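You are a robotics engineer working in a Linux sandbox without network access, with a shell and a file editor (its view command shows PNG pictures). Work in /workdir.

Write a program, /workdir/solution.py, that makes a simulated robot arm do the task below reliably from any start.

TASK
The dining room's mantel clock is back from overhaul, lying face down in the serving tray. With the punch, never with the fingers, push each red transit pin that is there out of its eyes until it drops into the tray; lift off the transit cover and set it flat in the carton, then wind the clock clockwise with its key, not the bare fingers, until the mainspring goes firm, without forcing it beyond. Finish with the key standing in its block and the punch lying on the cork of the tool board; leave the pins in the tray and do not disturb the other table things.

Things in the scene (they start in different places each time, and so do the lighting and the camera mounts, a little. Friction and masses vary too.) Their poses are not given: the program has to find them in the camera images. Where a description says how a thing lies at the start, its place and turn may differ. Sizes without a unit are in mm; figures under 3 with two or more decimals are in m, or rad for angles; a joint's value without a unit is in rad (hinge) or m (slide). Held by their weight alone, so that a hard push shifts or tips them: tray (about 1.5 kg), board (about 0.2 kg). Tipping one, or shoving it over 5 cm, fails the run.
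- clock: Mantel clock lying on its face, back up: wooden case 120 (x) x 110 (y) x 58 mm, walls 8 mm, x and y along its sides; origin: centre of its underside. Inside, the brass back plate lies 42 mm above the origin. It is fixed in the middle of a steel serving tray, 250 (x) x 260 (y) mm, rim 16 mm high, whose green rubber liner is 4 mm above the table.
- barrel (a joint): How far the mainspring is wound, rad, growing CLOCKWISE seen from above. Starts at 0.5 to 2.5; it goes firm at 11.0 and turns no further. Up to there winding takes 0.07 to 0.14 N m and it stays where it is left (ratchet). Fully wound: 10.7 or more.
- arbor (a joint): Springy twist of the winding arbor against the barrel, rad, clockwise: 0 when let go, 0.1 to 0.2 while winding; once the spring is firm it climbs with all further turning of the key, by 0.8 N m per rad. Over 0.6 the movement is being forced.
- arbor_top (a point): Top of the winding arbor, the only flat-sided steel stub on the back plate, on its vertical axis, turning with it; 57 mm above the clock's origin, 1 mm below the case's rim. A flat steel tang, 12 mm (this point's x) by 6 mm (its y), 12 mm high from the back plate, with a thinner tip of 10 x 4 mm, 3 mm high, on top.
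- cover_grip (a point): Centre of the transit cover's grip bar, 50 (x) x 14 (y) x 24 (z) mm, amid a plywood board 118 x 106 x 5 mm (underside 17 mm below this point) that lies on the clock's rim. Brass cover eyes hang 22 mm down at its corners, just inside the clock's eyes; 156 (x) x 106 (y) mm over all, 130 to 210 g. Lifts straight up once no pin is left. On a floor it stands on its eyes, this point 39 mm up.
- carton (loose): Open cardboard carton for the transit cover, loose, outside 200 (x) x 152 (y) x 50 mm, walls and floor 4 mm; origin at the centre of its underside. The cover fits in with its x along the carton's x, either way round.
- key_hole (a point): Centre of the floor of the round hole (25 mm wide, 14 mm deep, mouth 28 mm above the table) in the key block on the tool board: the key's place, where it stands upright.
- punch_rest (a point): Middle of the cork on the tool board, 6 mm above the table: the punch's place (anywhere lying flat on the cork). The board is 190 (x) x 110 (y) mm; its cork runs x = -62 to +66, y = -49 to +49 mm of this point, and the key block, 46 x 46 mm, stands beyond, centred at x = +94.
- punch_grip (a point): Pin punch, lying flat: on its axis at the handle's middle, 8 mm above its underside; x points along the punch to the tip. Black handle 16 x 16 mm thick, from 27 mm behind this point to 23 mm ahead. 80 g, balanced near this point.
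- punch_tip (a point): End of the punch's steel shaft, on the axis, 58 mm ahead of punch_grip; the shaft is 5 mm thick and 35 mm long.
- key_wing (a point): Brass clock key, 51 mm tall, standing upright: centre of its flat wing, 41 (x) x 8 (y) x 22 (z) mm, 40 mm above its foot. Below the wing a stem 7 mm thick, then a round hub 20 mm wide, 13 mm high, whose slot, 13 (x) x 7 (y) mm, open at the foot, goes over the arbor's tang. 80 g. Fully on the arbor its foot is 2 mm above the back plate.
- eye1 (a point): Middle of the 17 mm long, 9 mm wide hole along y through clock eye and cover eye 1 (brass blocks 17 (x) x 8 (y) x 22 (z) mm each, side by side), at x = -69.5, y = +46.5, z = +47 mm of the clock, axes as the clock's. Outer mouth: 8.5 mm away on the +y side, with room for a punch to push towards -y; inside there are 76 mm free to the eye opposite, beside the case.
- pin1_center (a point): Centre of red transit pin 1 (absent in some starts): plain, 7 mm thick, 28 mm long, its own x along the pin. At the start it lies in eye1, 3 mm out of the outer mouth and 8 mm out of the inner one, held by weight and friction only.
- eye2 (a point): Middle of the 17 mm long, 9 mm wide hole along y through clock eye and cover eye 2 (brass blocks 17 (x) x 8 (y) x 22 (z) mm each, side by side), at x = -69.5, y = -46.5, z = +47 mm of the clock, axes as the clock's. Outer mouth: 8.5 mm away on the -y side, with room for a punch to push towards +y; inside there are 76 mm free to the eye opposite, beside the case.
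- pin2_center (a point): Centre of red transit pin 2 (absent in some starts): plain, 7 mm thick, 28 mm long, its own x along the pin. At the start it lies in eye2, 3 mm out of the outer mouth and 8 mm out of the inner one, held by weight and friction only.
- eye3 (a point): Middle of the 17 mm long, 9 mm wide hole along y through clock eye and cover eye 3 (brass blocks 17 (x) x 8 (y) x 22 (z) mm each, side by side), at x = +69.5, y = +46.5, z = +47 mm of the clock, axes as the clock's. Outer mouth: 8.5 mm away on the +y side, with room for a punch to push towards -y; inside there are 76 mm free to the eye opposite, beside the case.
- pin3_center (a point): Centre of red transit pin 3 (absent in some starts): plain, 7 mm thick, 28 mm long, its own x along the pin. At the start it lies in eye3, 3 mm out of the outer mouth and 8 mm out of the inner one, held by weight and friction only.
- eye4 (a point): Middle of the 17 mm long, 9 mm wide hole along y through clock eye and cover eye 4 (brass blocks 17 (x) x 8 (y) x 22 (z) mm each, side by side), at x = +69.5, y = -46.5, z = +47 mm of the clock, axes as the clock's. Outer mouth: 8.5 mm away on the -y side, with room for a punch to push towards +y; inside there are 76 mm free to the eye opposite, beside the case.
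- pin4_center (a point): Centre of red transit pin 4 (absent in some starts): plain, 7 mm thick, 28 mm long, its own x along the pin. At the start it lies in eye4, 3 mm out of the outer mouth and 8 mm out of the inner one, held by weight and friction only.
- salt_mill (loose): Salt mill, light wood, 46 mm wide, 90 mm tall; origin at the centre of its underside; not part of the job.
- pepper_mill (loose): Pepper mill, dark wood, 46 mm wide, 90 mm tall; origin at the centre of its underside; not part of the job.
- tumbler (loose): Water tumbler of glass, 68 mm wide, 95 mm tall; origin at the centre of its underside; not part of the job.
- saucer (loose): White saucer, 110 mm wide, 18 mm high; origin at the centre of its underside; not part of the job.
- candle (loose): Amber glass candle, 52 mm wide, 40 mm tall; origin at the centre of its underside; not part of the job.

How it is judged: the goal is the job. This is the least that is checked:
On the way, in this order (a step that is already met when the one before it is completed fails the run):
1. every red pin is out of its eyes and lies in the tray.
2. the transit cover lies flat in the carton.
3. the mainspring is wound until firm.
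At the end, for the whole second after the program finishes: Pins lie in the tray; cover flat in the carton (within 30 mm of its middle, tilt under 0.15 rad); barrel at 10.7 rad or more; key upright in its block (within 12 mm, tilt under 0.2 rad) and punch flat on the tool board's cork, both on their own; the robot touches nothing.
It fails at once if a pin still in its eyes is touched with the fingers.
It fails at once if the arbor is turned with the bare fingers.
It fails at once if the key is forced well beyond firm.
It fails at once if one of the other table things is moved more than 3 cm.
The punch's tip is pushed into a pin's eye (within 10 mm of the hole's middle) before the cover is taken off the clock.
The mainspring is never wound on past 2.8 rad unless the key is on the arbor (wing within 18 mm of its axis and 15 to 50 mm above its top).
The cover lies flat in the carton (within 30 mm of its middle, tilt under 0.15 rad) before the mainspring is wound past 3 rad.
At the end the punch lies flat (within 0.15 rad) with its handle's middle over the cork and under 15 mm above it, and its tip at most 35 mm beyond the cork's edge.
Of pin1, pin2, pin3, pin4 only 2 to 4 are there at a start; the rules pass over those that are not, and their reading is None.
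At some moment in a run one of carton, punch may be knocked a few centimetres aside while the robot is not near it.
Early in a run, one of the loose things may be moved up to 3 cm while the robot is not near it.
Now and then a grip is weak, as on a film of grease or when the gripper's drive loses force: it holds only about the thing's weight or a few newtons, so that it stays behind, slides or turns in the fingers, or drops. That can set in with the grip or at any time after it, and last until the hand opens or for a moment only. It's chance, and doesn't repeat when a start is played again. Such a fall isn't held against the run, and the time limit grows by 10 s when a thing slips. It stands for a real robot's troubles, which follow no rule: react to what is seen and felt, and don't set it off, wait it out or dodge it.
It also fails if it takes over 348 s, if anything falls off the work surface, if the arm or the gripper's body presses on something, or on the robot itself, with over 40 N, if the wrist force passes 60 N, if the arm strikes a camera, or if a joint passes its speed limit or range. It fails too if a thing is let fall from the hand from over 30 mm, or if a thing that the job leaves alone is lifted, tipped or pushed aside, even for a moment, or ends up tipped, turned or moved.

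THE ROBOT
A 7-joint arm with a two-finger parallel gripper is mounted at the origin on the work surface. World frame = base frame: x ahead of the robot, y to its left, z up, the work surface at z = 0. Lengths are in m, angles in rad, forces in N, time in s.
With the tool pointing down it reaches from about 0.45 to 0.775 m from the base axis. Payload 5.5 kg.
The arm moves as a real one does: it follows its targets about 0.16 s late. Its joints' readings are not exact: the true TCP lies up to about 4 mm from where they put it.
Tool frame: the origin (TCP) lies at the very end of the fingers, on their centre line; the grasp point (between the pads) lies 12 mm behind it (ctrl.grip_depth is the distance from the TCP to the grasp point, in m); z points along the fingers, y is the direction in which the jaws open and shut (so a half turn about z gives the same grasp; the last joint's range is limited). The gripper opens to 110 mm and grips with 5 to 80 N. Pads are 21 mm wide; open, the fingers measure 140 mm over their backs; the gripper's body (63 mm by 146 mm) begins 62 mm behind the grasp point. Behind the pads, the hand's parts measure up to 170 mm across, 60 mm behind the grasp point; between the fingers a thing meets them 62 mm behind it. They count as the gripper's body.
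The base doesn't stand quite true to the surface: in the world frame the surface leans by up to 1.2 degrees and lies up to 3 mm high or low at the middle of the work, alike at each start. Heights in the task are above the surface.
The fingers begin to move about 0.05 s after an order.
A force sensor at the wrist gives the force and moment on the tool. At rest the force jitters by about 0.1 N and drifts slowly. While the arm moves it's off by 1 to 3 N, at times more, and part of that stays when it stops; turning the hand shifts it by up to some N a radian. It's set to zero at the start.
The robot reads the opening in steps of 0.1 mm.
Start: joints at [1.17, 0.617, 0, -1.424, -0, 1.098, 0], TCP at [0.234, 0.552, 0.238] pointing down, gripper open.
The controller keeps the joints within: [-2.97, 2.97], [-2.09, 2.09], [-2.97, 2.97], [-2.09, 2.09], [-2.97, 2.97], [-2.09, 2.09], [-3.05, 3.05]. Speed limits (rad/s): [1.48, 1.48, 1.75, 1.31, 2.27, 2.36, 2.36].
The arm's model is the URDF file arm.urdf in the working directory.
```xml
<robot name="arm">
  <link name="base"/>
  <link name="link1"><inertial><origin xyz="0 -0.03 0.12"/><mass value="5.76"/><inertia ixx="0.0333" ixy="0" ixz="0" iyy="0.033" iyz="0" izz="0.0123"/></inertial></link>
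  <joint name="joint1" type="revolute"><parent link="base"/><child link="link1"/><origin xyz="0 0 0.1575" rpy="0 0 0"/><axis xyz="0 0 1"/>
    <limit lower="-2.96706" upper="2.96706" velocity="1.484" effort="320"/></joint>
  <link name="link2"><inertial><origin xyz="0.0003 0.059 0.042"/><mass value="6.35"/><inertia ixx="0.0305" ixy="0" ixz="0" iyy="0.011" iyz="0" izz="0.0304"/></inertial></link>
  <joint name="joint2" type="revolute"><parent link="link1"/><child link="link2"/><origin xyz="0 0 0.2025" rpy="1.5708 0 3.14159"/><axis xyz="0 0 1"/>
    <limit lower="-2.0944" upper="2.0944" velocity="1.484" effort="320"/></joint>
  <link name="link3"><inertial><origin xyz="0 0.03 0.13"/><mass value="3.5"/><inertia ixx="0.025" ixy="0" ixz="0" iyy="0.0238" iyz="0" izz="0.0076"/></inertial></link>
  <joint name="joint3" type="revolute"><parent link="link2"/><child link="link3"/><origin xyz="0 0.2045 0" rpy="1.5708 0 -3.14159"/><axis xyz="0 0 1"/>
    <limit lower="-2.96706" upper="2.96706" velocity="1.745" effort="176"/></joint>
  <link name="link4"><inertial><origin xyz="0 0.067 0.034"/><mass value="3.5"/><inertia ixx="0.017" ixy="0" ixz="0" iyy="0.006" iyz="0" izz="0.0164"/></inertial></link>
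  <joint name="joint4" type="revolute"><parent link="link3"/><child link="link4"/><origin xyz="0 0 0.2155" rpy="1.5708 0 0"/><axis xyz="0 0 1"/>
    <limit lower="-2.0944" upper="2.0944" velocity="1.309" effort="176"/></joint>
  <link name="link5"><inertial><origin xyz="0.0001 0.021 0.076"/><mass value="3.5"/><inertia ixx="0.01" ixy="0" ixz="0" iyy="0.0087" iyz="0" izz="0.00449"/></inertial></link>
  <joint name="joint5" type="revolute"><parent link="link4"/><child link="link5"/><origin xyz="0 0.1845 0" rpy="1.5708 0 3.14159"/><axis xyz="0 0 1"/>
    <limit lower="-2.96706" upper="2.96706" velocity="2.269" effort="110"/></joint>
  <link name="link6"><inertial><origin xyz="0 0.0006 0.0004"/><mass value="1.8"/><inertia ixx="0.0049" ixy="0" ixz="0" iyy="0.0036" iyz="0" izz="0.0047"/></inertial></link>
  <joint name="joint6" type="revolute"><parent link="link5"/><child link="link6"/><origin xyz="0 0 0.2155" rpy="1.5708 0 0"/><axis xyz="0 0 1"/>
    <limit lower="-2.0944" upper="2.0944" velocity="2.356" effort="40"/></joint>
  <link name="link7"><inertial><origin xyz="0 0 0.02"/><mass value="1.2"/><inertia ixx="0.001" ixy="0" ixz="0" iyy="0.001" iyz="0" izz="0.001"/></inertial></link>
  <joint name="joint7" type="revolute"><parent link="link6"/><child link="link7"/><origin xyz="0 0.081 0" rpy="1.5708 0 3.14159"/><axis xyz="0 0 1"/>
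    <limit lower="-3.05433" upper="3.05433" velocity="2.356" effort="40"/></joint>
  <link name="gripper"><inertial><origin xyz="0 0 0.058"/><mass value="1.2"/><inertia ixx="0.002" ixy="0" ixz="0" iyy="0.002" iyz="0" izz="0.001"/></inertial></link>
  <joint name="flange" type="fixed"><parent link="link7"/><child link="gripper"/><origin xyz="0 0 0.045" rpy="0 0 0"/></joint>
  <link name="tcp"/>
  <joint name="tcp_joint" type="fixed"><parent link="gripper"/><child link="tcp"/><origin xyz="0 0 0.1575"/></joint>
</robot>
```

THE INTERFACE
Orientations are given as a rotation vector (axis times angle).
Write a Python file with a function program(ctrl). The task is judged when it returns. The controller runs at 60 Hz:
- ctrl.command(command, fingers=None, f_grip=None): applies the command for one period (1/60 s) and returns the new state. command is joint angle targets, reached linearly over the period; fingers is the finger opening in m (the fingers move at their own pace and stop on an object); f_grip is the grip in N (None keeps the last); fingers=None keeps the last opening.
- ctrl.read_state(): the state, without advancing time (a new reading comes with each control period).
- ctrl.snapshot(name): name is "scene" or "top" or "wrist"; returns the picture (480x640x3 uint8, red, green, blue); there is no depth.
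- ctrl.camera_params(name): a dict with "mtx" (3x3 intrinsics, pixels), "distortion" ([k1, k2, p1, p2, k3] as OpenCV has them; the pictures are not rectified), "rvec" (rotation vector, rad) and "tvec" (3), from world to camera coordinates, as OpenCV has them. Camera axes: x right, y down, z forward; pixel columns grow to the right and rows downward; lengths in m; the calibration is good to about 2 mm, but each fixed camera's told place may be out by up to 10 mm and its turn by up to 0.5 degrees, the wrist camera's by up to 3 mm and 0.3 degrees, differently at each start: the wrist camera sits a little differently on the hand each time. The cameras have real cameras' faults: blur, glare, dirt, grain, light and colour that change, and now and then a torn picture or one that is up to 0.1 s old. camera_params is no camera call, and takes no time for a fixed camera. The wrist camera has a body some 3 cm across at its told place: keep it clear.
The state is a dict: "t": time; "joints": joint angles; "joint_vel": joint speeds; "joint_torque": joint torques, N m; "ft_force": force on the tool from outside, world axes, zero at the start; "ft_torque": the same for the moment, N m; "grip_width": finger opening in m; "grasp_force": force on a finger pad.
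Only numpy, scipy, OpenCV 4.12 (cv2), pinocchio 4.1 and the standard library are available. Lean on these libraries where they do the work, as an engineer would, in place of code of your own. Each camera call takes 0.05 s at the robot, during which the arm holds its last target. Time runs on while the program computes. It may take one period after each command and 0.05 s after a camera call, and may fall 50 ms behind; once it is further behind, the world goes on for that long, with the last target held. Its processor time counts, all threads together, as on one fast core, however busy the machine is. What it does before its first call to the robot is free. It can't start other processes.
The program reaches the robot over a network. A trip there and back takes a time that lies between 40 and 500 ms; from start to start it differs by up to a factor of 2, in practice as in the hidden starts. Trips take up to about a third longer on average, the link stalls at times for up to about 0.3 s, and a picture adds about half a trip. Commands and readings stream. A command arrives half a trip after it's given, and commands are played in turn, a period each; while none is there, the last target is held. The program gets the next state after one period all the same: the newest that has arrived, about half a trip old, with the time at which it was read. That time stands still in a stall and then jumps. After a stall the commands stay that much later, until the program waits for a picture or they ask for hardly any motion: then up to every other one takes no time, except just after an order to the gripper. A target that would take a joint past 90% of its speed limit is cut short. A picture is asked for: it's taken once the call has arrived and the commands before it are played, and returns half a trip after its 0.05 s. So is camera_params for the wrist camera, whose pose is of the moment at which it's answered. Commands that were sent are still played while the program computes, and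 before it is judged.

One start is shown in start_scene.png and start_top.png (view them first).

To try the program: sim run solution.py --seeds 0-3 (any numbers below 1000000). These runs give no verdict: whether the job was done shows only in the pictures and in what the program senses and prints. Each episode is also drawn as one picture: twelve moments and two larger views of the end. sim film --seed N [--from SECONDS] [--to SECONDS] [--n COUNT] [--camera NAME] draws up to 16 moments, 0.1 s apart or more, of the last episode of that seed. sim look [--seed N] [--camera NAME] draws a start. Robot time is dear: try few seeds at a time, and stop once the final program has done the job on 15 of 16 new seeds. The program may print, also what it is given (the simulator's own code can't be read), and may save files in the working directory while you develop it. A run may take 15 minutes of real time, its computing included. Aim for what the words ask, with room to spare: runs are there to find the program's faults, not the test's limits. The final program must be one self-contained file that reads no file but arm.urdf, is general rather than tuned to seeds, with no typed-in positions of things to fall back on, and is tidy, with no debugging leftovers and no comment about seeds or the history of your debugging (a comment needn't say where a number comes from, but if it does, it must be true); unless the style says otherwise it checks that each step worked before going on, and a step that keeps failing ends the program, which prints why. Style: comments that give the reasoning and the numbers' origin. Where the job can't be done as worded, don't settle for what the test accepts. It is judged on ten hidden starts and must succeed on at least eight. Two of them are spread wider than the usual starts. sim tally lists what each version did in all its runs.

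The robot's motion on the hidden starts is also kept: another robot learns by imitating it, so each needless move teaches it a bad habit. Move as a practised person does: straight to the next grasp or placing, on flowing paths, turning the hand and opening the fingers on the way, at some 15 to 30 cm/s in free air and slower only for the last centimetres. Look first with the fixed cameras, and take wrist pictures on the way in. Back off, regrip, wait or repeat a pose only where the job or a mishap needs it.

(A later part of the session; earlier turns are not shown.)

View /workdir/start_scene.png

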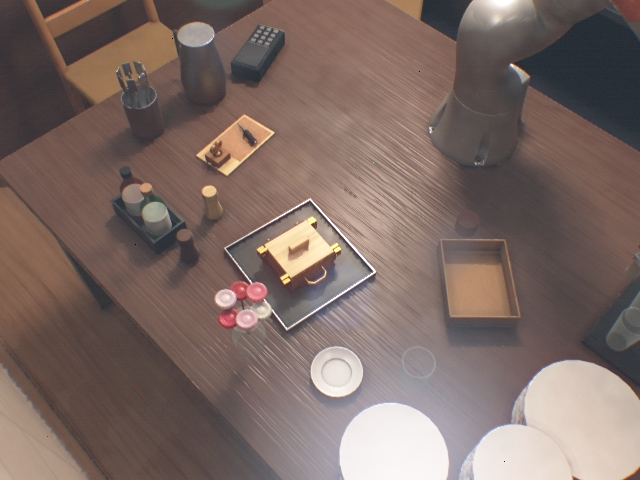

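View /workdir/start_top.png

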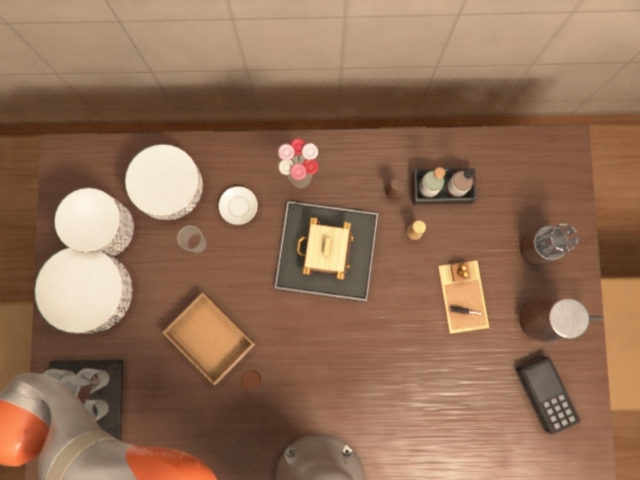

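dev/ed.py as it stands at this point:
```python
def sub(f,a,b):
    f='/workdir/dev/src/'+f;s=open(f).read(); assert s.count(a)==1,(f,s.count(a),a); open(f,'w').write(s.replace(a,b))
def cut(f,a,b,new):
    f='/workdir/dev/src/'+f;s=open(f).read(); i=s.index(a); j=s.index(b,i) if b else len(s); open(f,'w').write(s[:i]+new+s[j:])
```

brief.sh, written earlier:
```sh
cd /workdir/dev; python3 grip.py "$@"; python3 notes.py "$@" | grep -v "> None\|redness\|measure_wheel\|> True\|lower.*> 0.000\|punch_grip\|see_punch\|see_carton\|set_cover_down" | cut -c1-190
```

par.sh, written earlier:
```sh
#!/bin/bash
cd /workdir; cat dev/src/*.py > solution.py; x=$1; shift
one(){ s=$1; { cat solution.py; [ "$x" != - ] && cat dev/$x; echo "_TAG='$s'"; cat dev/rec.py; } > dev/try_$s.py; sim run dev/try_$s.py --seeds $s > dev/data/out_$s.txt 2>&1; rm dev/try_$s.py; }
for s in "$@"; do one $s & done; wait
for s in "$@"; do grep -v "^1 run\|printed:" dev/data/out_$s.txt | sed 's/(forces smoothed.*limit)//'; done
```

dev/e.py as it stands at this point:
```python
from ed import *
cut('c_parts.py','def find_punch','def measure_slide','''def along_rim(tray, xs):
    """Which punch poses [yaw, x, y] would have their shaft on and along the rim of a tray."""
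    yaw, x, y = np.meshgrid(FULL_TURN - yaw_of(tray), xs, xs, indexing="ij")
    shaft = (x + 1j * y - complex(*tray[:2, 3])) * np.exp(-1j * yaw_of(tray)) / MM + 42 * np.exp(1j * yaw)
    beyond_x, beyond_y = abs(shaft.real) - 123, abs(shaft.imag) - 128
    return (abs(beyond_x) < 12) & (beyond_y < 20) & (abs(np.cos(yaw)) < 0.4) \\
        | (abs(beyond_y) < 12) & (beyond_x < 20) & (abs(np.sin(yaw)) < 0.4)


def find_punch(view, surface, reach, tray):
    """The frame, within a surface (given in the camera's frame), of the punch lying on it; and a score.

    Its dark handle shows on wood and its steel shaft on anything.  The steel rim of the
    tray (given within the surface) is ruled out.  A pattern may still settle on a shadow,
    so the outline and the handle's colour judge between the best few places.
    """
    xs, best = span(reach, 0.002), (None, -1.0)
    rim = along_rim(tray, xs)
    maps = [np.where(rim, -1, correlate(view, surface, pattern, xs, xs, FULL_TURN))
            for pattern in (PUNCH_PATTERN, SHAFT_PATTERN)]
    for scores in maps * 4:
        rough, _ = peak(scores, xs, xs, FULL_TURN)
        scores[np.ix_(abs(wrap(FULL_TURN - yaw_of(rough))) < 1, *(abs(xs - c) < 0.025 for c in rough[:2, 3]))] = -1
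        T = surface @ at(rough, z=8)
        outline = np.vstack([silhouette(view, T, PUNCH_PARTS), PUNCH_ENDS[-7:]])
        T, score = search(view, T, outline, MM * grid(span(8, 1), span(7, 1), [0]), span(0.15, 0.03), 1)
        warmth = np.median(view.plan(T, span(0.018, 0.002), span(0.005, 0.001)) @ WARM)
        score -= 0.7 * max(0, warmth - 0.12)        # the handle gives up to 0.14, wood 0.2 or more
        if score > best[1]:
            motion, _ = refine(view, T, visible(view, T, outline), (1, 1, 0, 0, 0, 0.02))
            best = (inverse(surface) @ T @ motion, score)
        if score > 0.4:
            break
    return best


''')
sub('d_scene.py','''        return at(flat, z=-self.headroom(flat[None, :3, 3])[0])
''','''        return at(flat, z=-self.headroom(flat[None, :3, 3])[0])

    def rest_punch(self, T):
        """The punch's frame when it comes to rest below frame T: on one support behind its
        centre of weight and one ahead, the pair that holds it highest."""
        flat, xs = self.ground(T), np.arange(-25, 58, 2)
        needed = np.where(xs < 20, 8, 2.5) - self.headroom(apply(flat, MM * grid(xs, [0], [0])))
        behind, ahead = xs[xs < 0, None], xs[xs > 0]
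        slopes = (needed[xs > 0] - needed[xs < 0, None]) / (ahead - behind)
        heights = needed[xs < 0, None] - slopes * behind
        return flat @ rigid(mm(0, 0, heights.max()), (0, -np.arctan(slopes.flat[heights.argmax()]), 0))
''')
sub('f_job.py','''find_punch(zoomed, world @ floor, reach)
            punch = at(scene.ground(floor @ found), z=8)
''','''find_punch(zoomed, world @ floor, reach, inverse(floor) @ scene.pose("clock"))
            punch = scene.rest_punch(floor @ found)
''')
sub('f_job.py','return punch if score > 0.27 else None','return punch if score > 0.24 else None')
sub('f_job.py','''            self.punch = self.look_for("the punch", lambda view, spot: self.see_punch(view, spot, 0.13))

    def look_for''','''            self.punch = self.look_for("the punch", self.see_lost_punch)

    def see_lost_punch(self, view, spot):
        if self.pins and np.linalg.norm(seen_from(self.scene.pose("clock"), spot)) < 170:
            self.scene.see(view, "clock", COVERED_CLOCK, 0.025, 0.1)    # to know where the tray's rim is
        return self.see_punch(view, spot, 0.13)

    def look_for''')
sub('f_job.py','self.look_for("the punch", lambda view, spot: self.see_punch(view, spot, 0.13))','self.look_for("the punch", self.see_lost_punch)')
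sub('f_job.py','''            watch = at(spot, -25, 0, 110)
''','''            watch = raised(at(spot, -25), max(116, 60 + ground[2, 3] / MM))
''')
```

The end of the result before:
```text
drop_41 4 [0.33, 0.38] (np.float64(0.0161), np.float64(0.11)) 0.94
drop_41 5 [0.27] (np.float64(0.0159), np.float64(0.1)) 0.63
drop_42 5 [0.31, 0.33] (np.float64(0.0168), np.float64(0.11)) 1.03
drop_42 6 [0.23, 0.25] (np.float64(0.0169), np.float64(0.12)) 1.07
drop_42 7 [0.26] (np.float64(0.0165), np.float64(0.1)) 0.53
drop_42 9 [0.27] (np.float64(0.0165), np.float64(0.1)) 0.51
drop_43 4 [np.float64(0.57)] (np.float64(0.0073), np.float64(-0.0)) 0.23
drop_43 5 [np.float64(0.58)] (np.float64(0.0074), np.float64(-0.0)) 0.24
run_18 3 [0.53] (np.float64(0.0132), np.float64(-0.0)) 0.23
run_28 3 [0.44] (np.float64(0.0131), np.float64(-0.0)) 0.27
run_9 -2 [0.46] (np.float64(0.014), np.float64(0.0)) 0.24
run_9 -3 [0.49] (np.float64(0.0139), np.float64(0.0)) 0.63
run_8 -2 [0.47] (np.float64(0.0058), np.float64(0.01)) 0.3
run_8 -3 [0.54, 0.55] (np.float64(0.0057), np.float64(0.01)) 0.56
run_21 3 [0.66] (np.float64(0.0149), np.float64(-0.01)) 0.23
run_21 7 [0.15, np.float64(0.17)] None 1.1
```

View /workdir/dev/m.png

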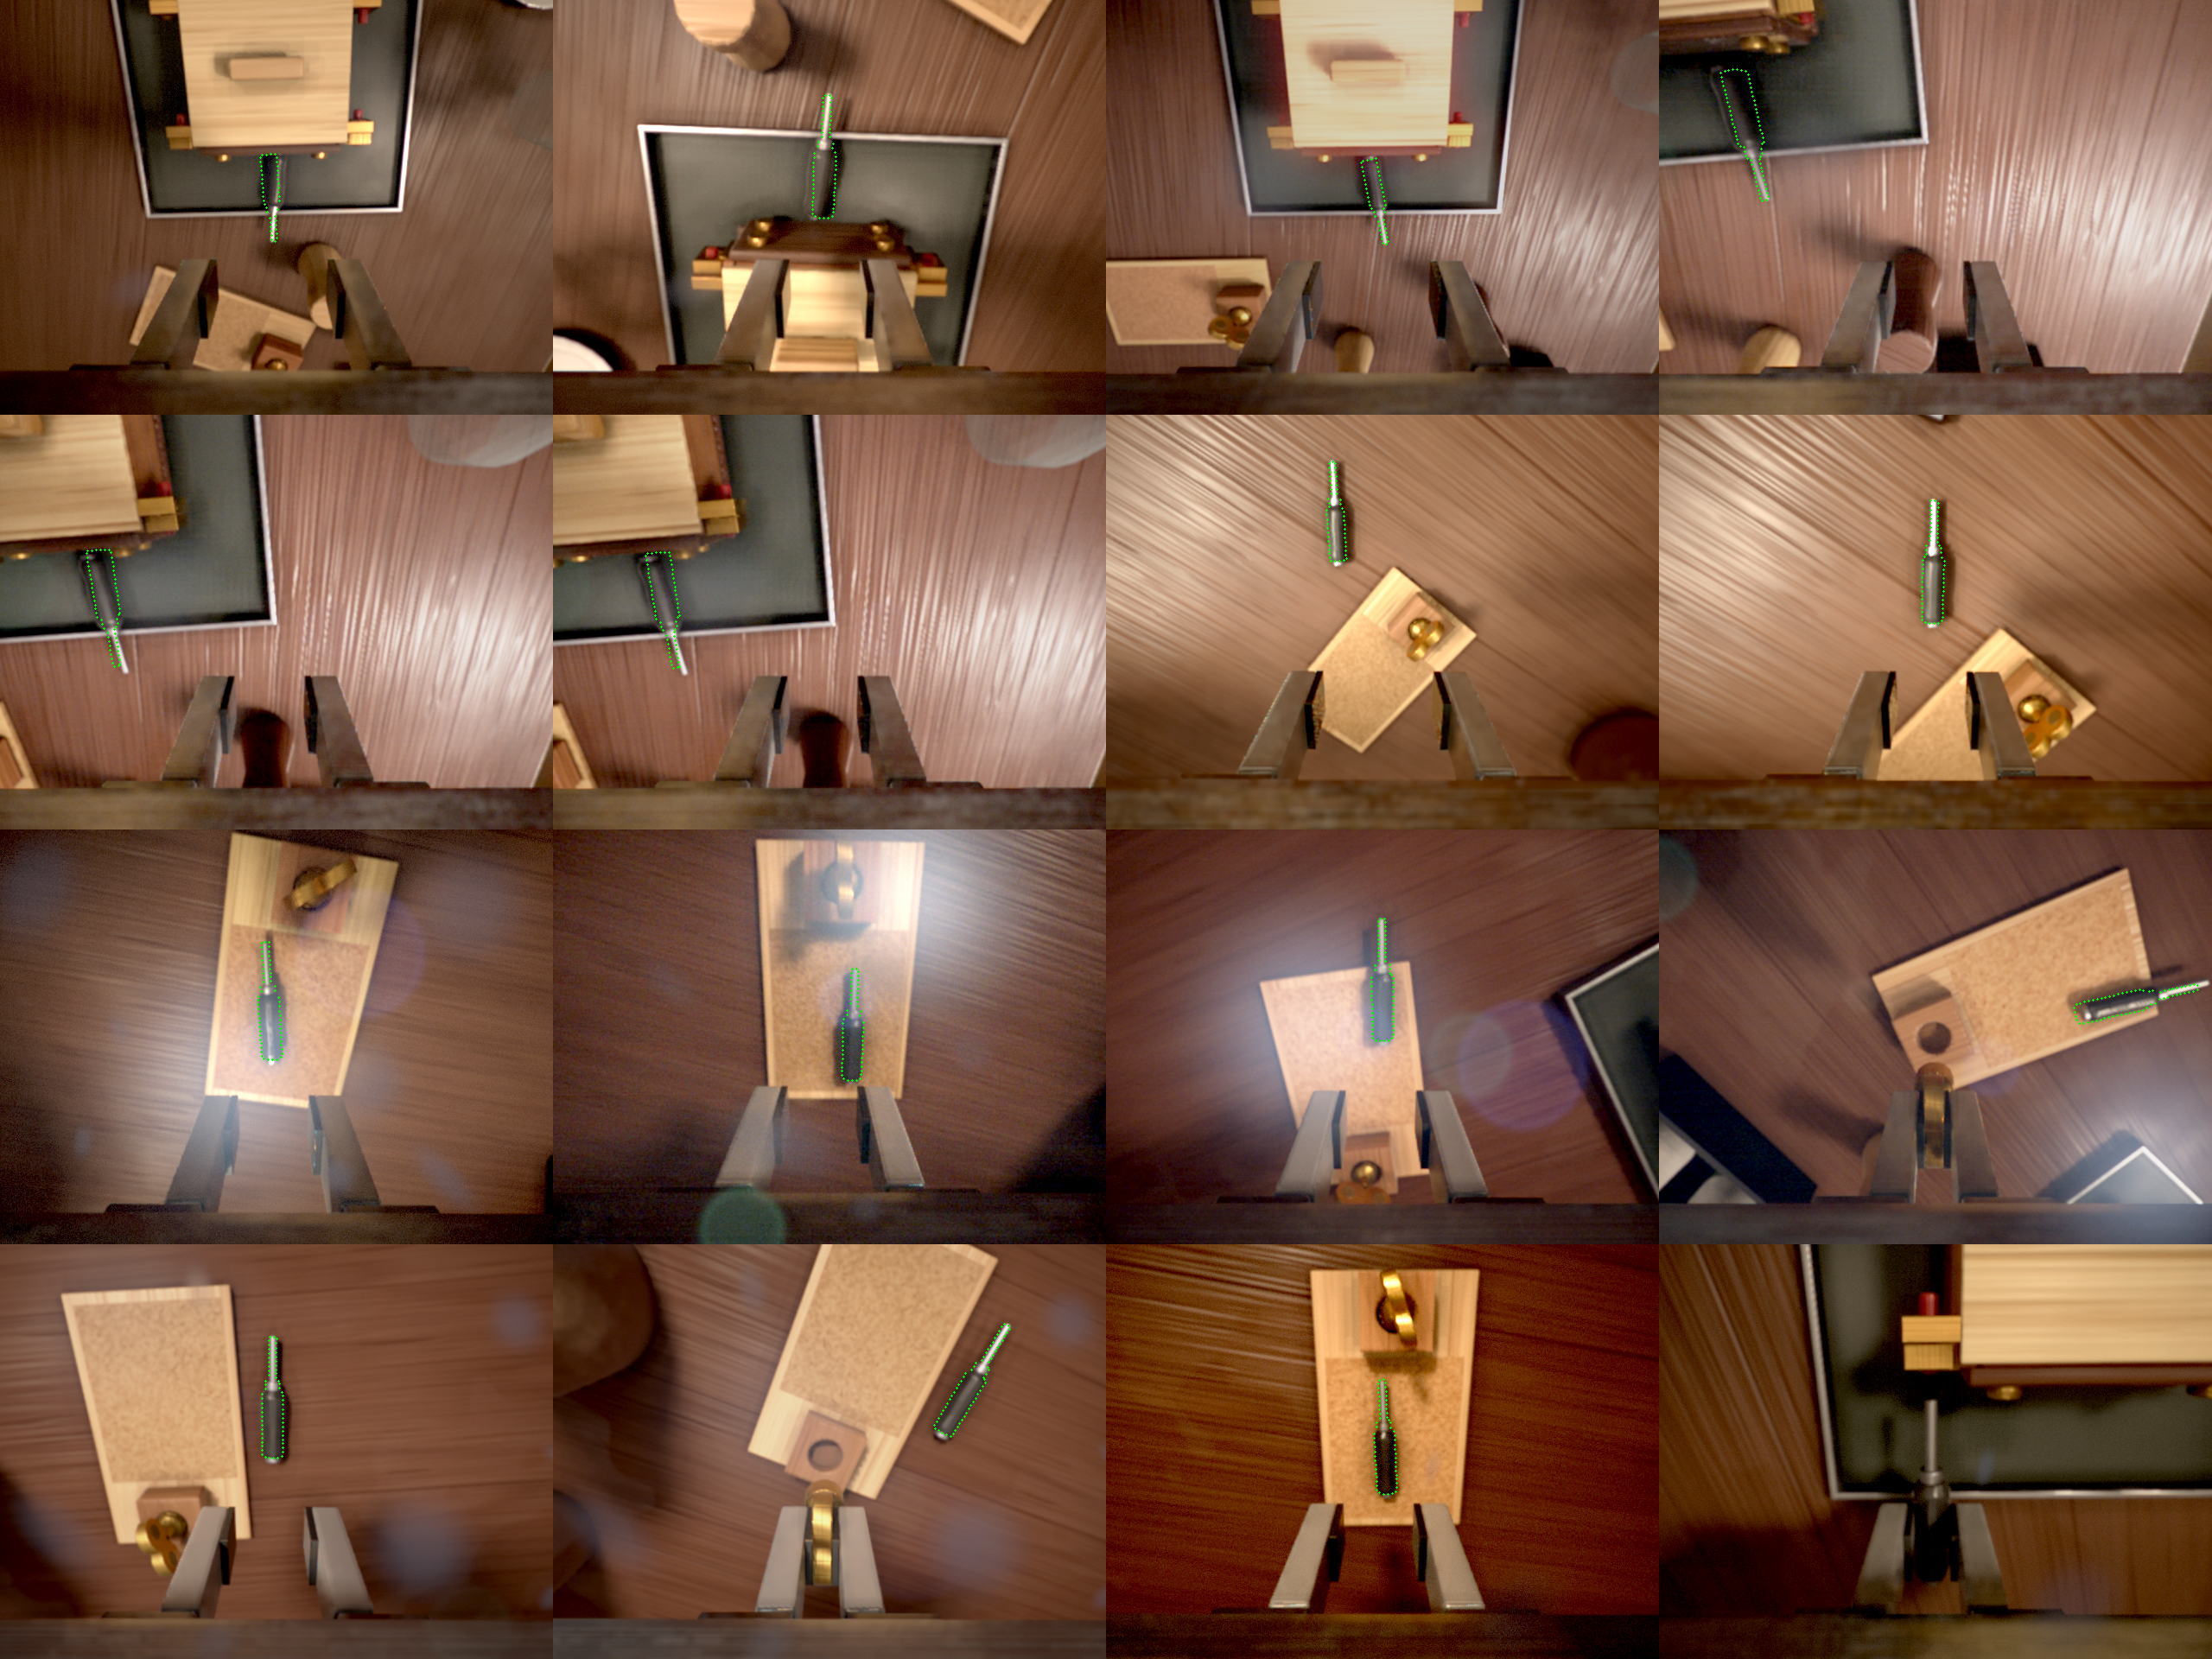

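```bash
cd /workdir/dev; cat > e.py <<'E'
from ed import *
sub('f_job.py','return punch if score > 0.24 else None','return punch if score > 0.22 else None      # 0.4 or more on wood, 0.25 on the dark liner')
sub('d_scene.py','''        behind, ahead =''','''        needed[needed > 28] = 0     # that high, it is a wall beside the punch or an eye above it
        behind, ahead =''')
E
python3 e.py; ./par.sh x3.py 41 42 45; bash brief.sh 41 42 45
```

```text
seed 41: ran (68.46 s, 4.03 s of it while the program computed)
  peaks : {'wrist_N': 26.71, 'joint_speed': 0.7}
    Done: pins in the tray, cover in the carton, clock wound, key and punch put back.
seed 41 drawn, picture: /workdir/pics/film_42_41.png
seed 42: ran (72.28 s, 4.13 s of it while the program computed)
  peaks : {'wrist_N': 28.15, 'joint_speed': 0.7}
    Done: pins in the tray, cover in the carton, clock wound, key and punch put back.
seed 42 drawn, picture: /workdir/pics/film_41_42.png
seed 45: ran (31.76 s, 5.95 s of it while the program computed)
  peaks : {'wrist_N': 4.12, 'joint_speed': 0.7}
    Stopped: cannot make out the punch
seed 45 drawn, picture: /workdir/pics/film_43_45.png
41 ['27.5:19.7N/35 w15.9', '27.5:11.8N/35 w15.9', '27.6:8.4N/35 w15.9']
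42 ['10.4:14.8N/35 w15.9', '10.4:9.0N/35 w15.9', '10.4:7.0N/35 w15.9', '56.2:14.2N/35 w13.9', '60.4:0.0N/35 w0.4']
45 []
==  41
   7.0 find_wing  -> (0.471, 0.616)
   7.0 find_punch 0.080 -> (T[ 12.9 -13.1   8. ] yaw 0.083, 0.639)
  11.0 INJECTED DROP
  11.8 push_pins RAISED Slipped('it left the fingers')
  13.4 find_punch 0.130 -> (T[-38.2   5.5   8. ] yaw -2.904, 0.321)
  13.4 find_punch 0.020 -> (T[-1.2  0.6  8. ] yaw -0.020, 0.325)
  13.4 see_lost_punch  -> T[610.3 -76.   16.2] yaw -1.140
  13.4 look_for the punch -> T[610.3 -76.   16.2] yaw -1.140
  16.9 find_punch 0.080 -> (T[-2.6  1.7  8. ] yaw -0.027, 0.245)
  24.4 find_punch 0.080 -> (T[ 0.7 -0.9  8. ] yaw 0.025, 0.628)
  29.4 measure_slide 0 -> (1.000, 0.469)
  31.2 measure_slide 1.000 -> (1.100, 0.588)
  33.3 measure_slide 1.000 -> (1.000, 0.588)
  37.5 measure_slide 1.000 -> (1.000, 0.599)
  43.2 measure_slide 1.000 -> (1.200, 0.620)
  48.9 lower 60 -> 0.993
  55.7 INJECTED DROP
  56.5 take_cover RAISED Slipped('it left the fingers')
  57.8 see_loose_cover  -> T[487.2 195.7 -29.4] yaw 0.339
  57.8 look_for the cover -> T[487.2 195.7 -29.4] yaw 0.339
  57.8 in_carton  -> False
  60.0 see_cover  -> T[486.7 195.6 -29.2] yaw 0.339
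  66.2 lower 65 -> 0.958
         low share 0.64 of 70
  67.0 see_cover  -> T[409.6 319.8 -21.9] yaw 0.422
==  42
   6.8 find_wing  -> (2.461, 0.704)
   6.8 find_punch 0.080 -> (T[0.9 4.4 8. ] yaw -0.048, 0.645)
  11.8 INJECTED DROP
  12.3 measure_slide 0 -> (0.100, 0.577)
         low share 0.50 of 24
  12.9 push_pins RAISED Slipped('it left the fingers')
  14.6 find_punch 0.130 -> (T[-42.9   2.5   8. ] yaw -3.052, 0.315)
  14.6 find_punch 0.020 -> (T[-1.5 -0.2  8. ] yaw 0.012, 0.330)
  14.6 see_lost_punch  -> T[616.1 -92.2  16.4] yaw -1.333
  14.6 look_for the punch -> T[616.1 -92.2  16.4] yaw -1.333
  18.2 find_punch 0.080 -> (T[-7.4  1.8  8. ] yaw -0.056, 0.265)
  25.9 find_punch 0.080 -> (T[8.3 2.5 8. ] yaw -0.008, 0.576)
  32.2 measure_slide 0 -> (-0.300, 0.641)
  34.1 measure_slide -0.300 -> (-0.600, 0.626)
  38.2 measure_slide -0.300 -> (-0.800, 0.652)
  44.1 measure_slide -0.300 -> (-0.200, 0.563)
  59.4 INJECTED DROP
  60.5 lower RAISED Slipped('it left the fingers')
  61.8 see_loose_cover  -> T[496.1 250.4  -2.2] yaw 2.031
  61.8 look_for the cover -> T[496.1 250.4  -2.2] yaw 2.031
  61.8 in_carton  -> False
  64.1 see_cover  -> T[496.4 250.4  -2.3] yaw 2.030
  70.1 lower 65 -> 1.166
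  70.8 see_cover  -> T[572.9 279.4 -24.5] yaw 2.036
==  45
   7.4 find_wing  -> (0.000, 0.419)
   7.4 find_punch 0.080 -> (T[-6.4 11.4  8. ] yaw -0.067, 0.434)
  12.7 measure_slide 0 -> (0.800, 0.575)
  14.5 measure_slide 0.800 -> (0.800, 0.536)
  15.3 INJECTED DROP
  16.1 push_pin RAISED Slipped('it left the fingers')
  16.1 push_pins RAISED Slipped('it left the fingers')
  18.4 find_punch 0.130 -> (T[98.9 83.9  8. ] yaw 1.613, 0.243)
  18.4 find_punch 0.020 -> (T[-25.   15.1   8. ] yaw -0.066, 0.198)
  21.1 find_punch 0.130 -> (T[100.1 -70.8   8. ] yaw -1.526, 0.279)
  21.1 find_punch 0.020 -> (T[-20.6 -14.3   8. ] yaw 3.127, 0.211)
  24.0 find_punch 0.130 -> (T[-14.2  58.1   8. ] yaw -3.125, 0.284)
  24.0 see_lost_punch  -> T[ 654.4 -182.     8.8] yaw -1.332
  24.0 look_for the punch -> T[ 654.4 -182.     8.8] yaw -1.332
  27.3 find_punch 0.080 -> (T[-17.9 -76.1   8. ] yaw 2.934, 0.185)
  27.3 find_punch 0.020 -> (T[-1.  -0.7  8. ] yaw -0.021, 0.189)
  28.4 find_punch 0.080 -> (T[-17.9 -76.4   8. ] yaw 2.935, 0.185)
  28.4 find_punch 0.020 -> (T[-0.9 -0.8  8. ] yaw -0.019, 0.190)
  29.5 find_punch 0.080 -> (T[-17.9 -76.4   8. ] yaw 2.930, 0.188)
  29.5 find_punch 0.020 -> (T[-1.  -0.7  8. ] yaw -0.020, 0.189)
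  29.5 take_punch RAISED NotSeen('cannot make out the punch')
  29.5 unpin RAISED NotSeen('cannot make out the punch')
  29.5 run RAISED NotSeen('cannot make out the punch')
```

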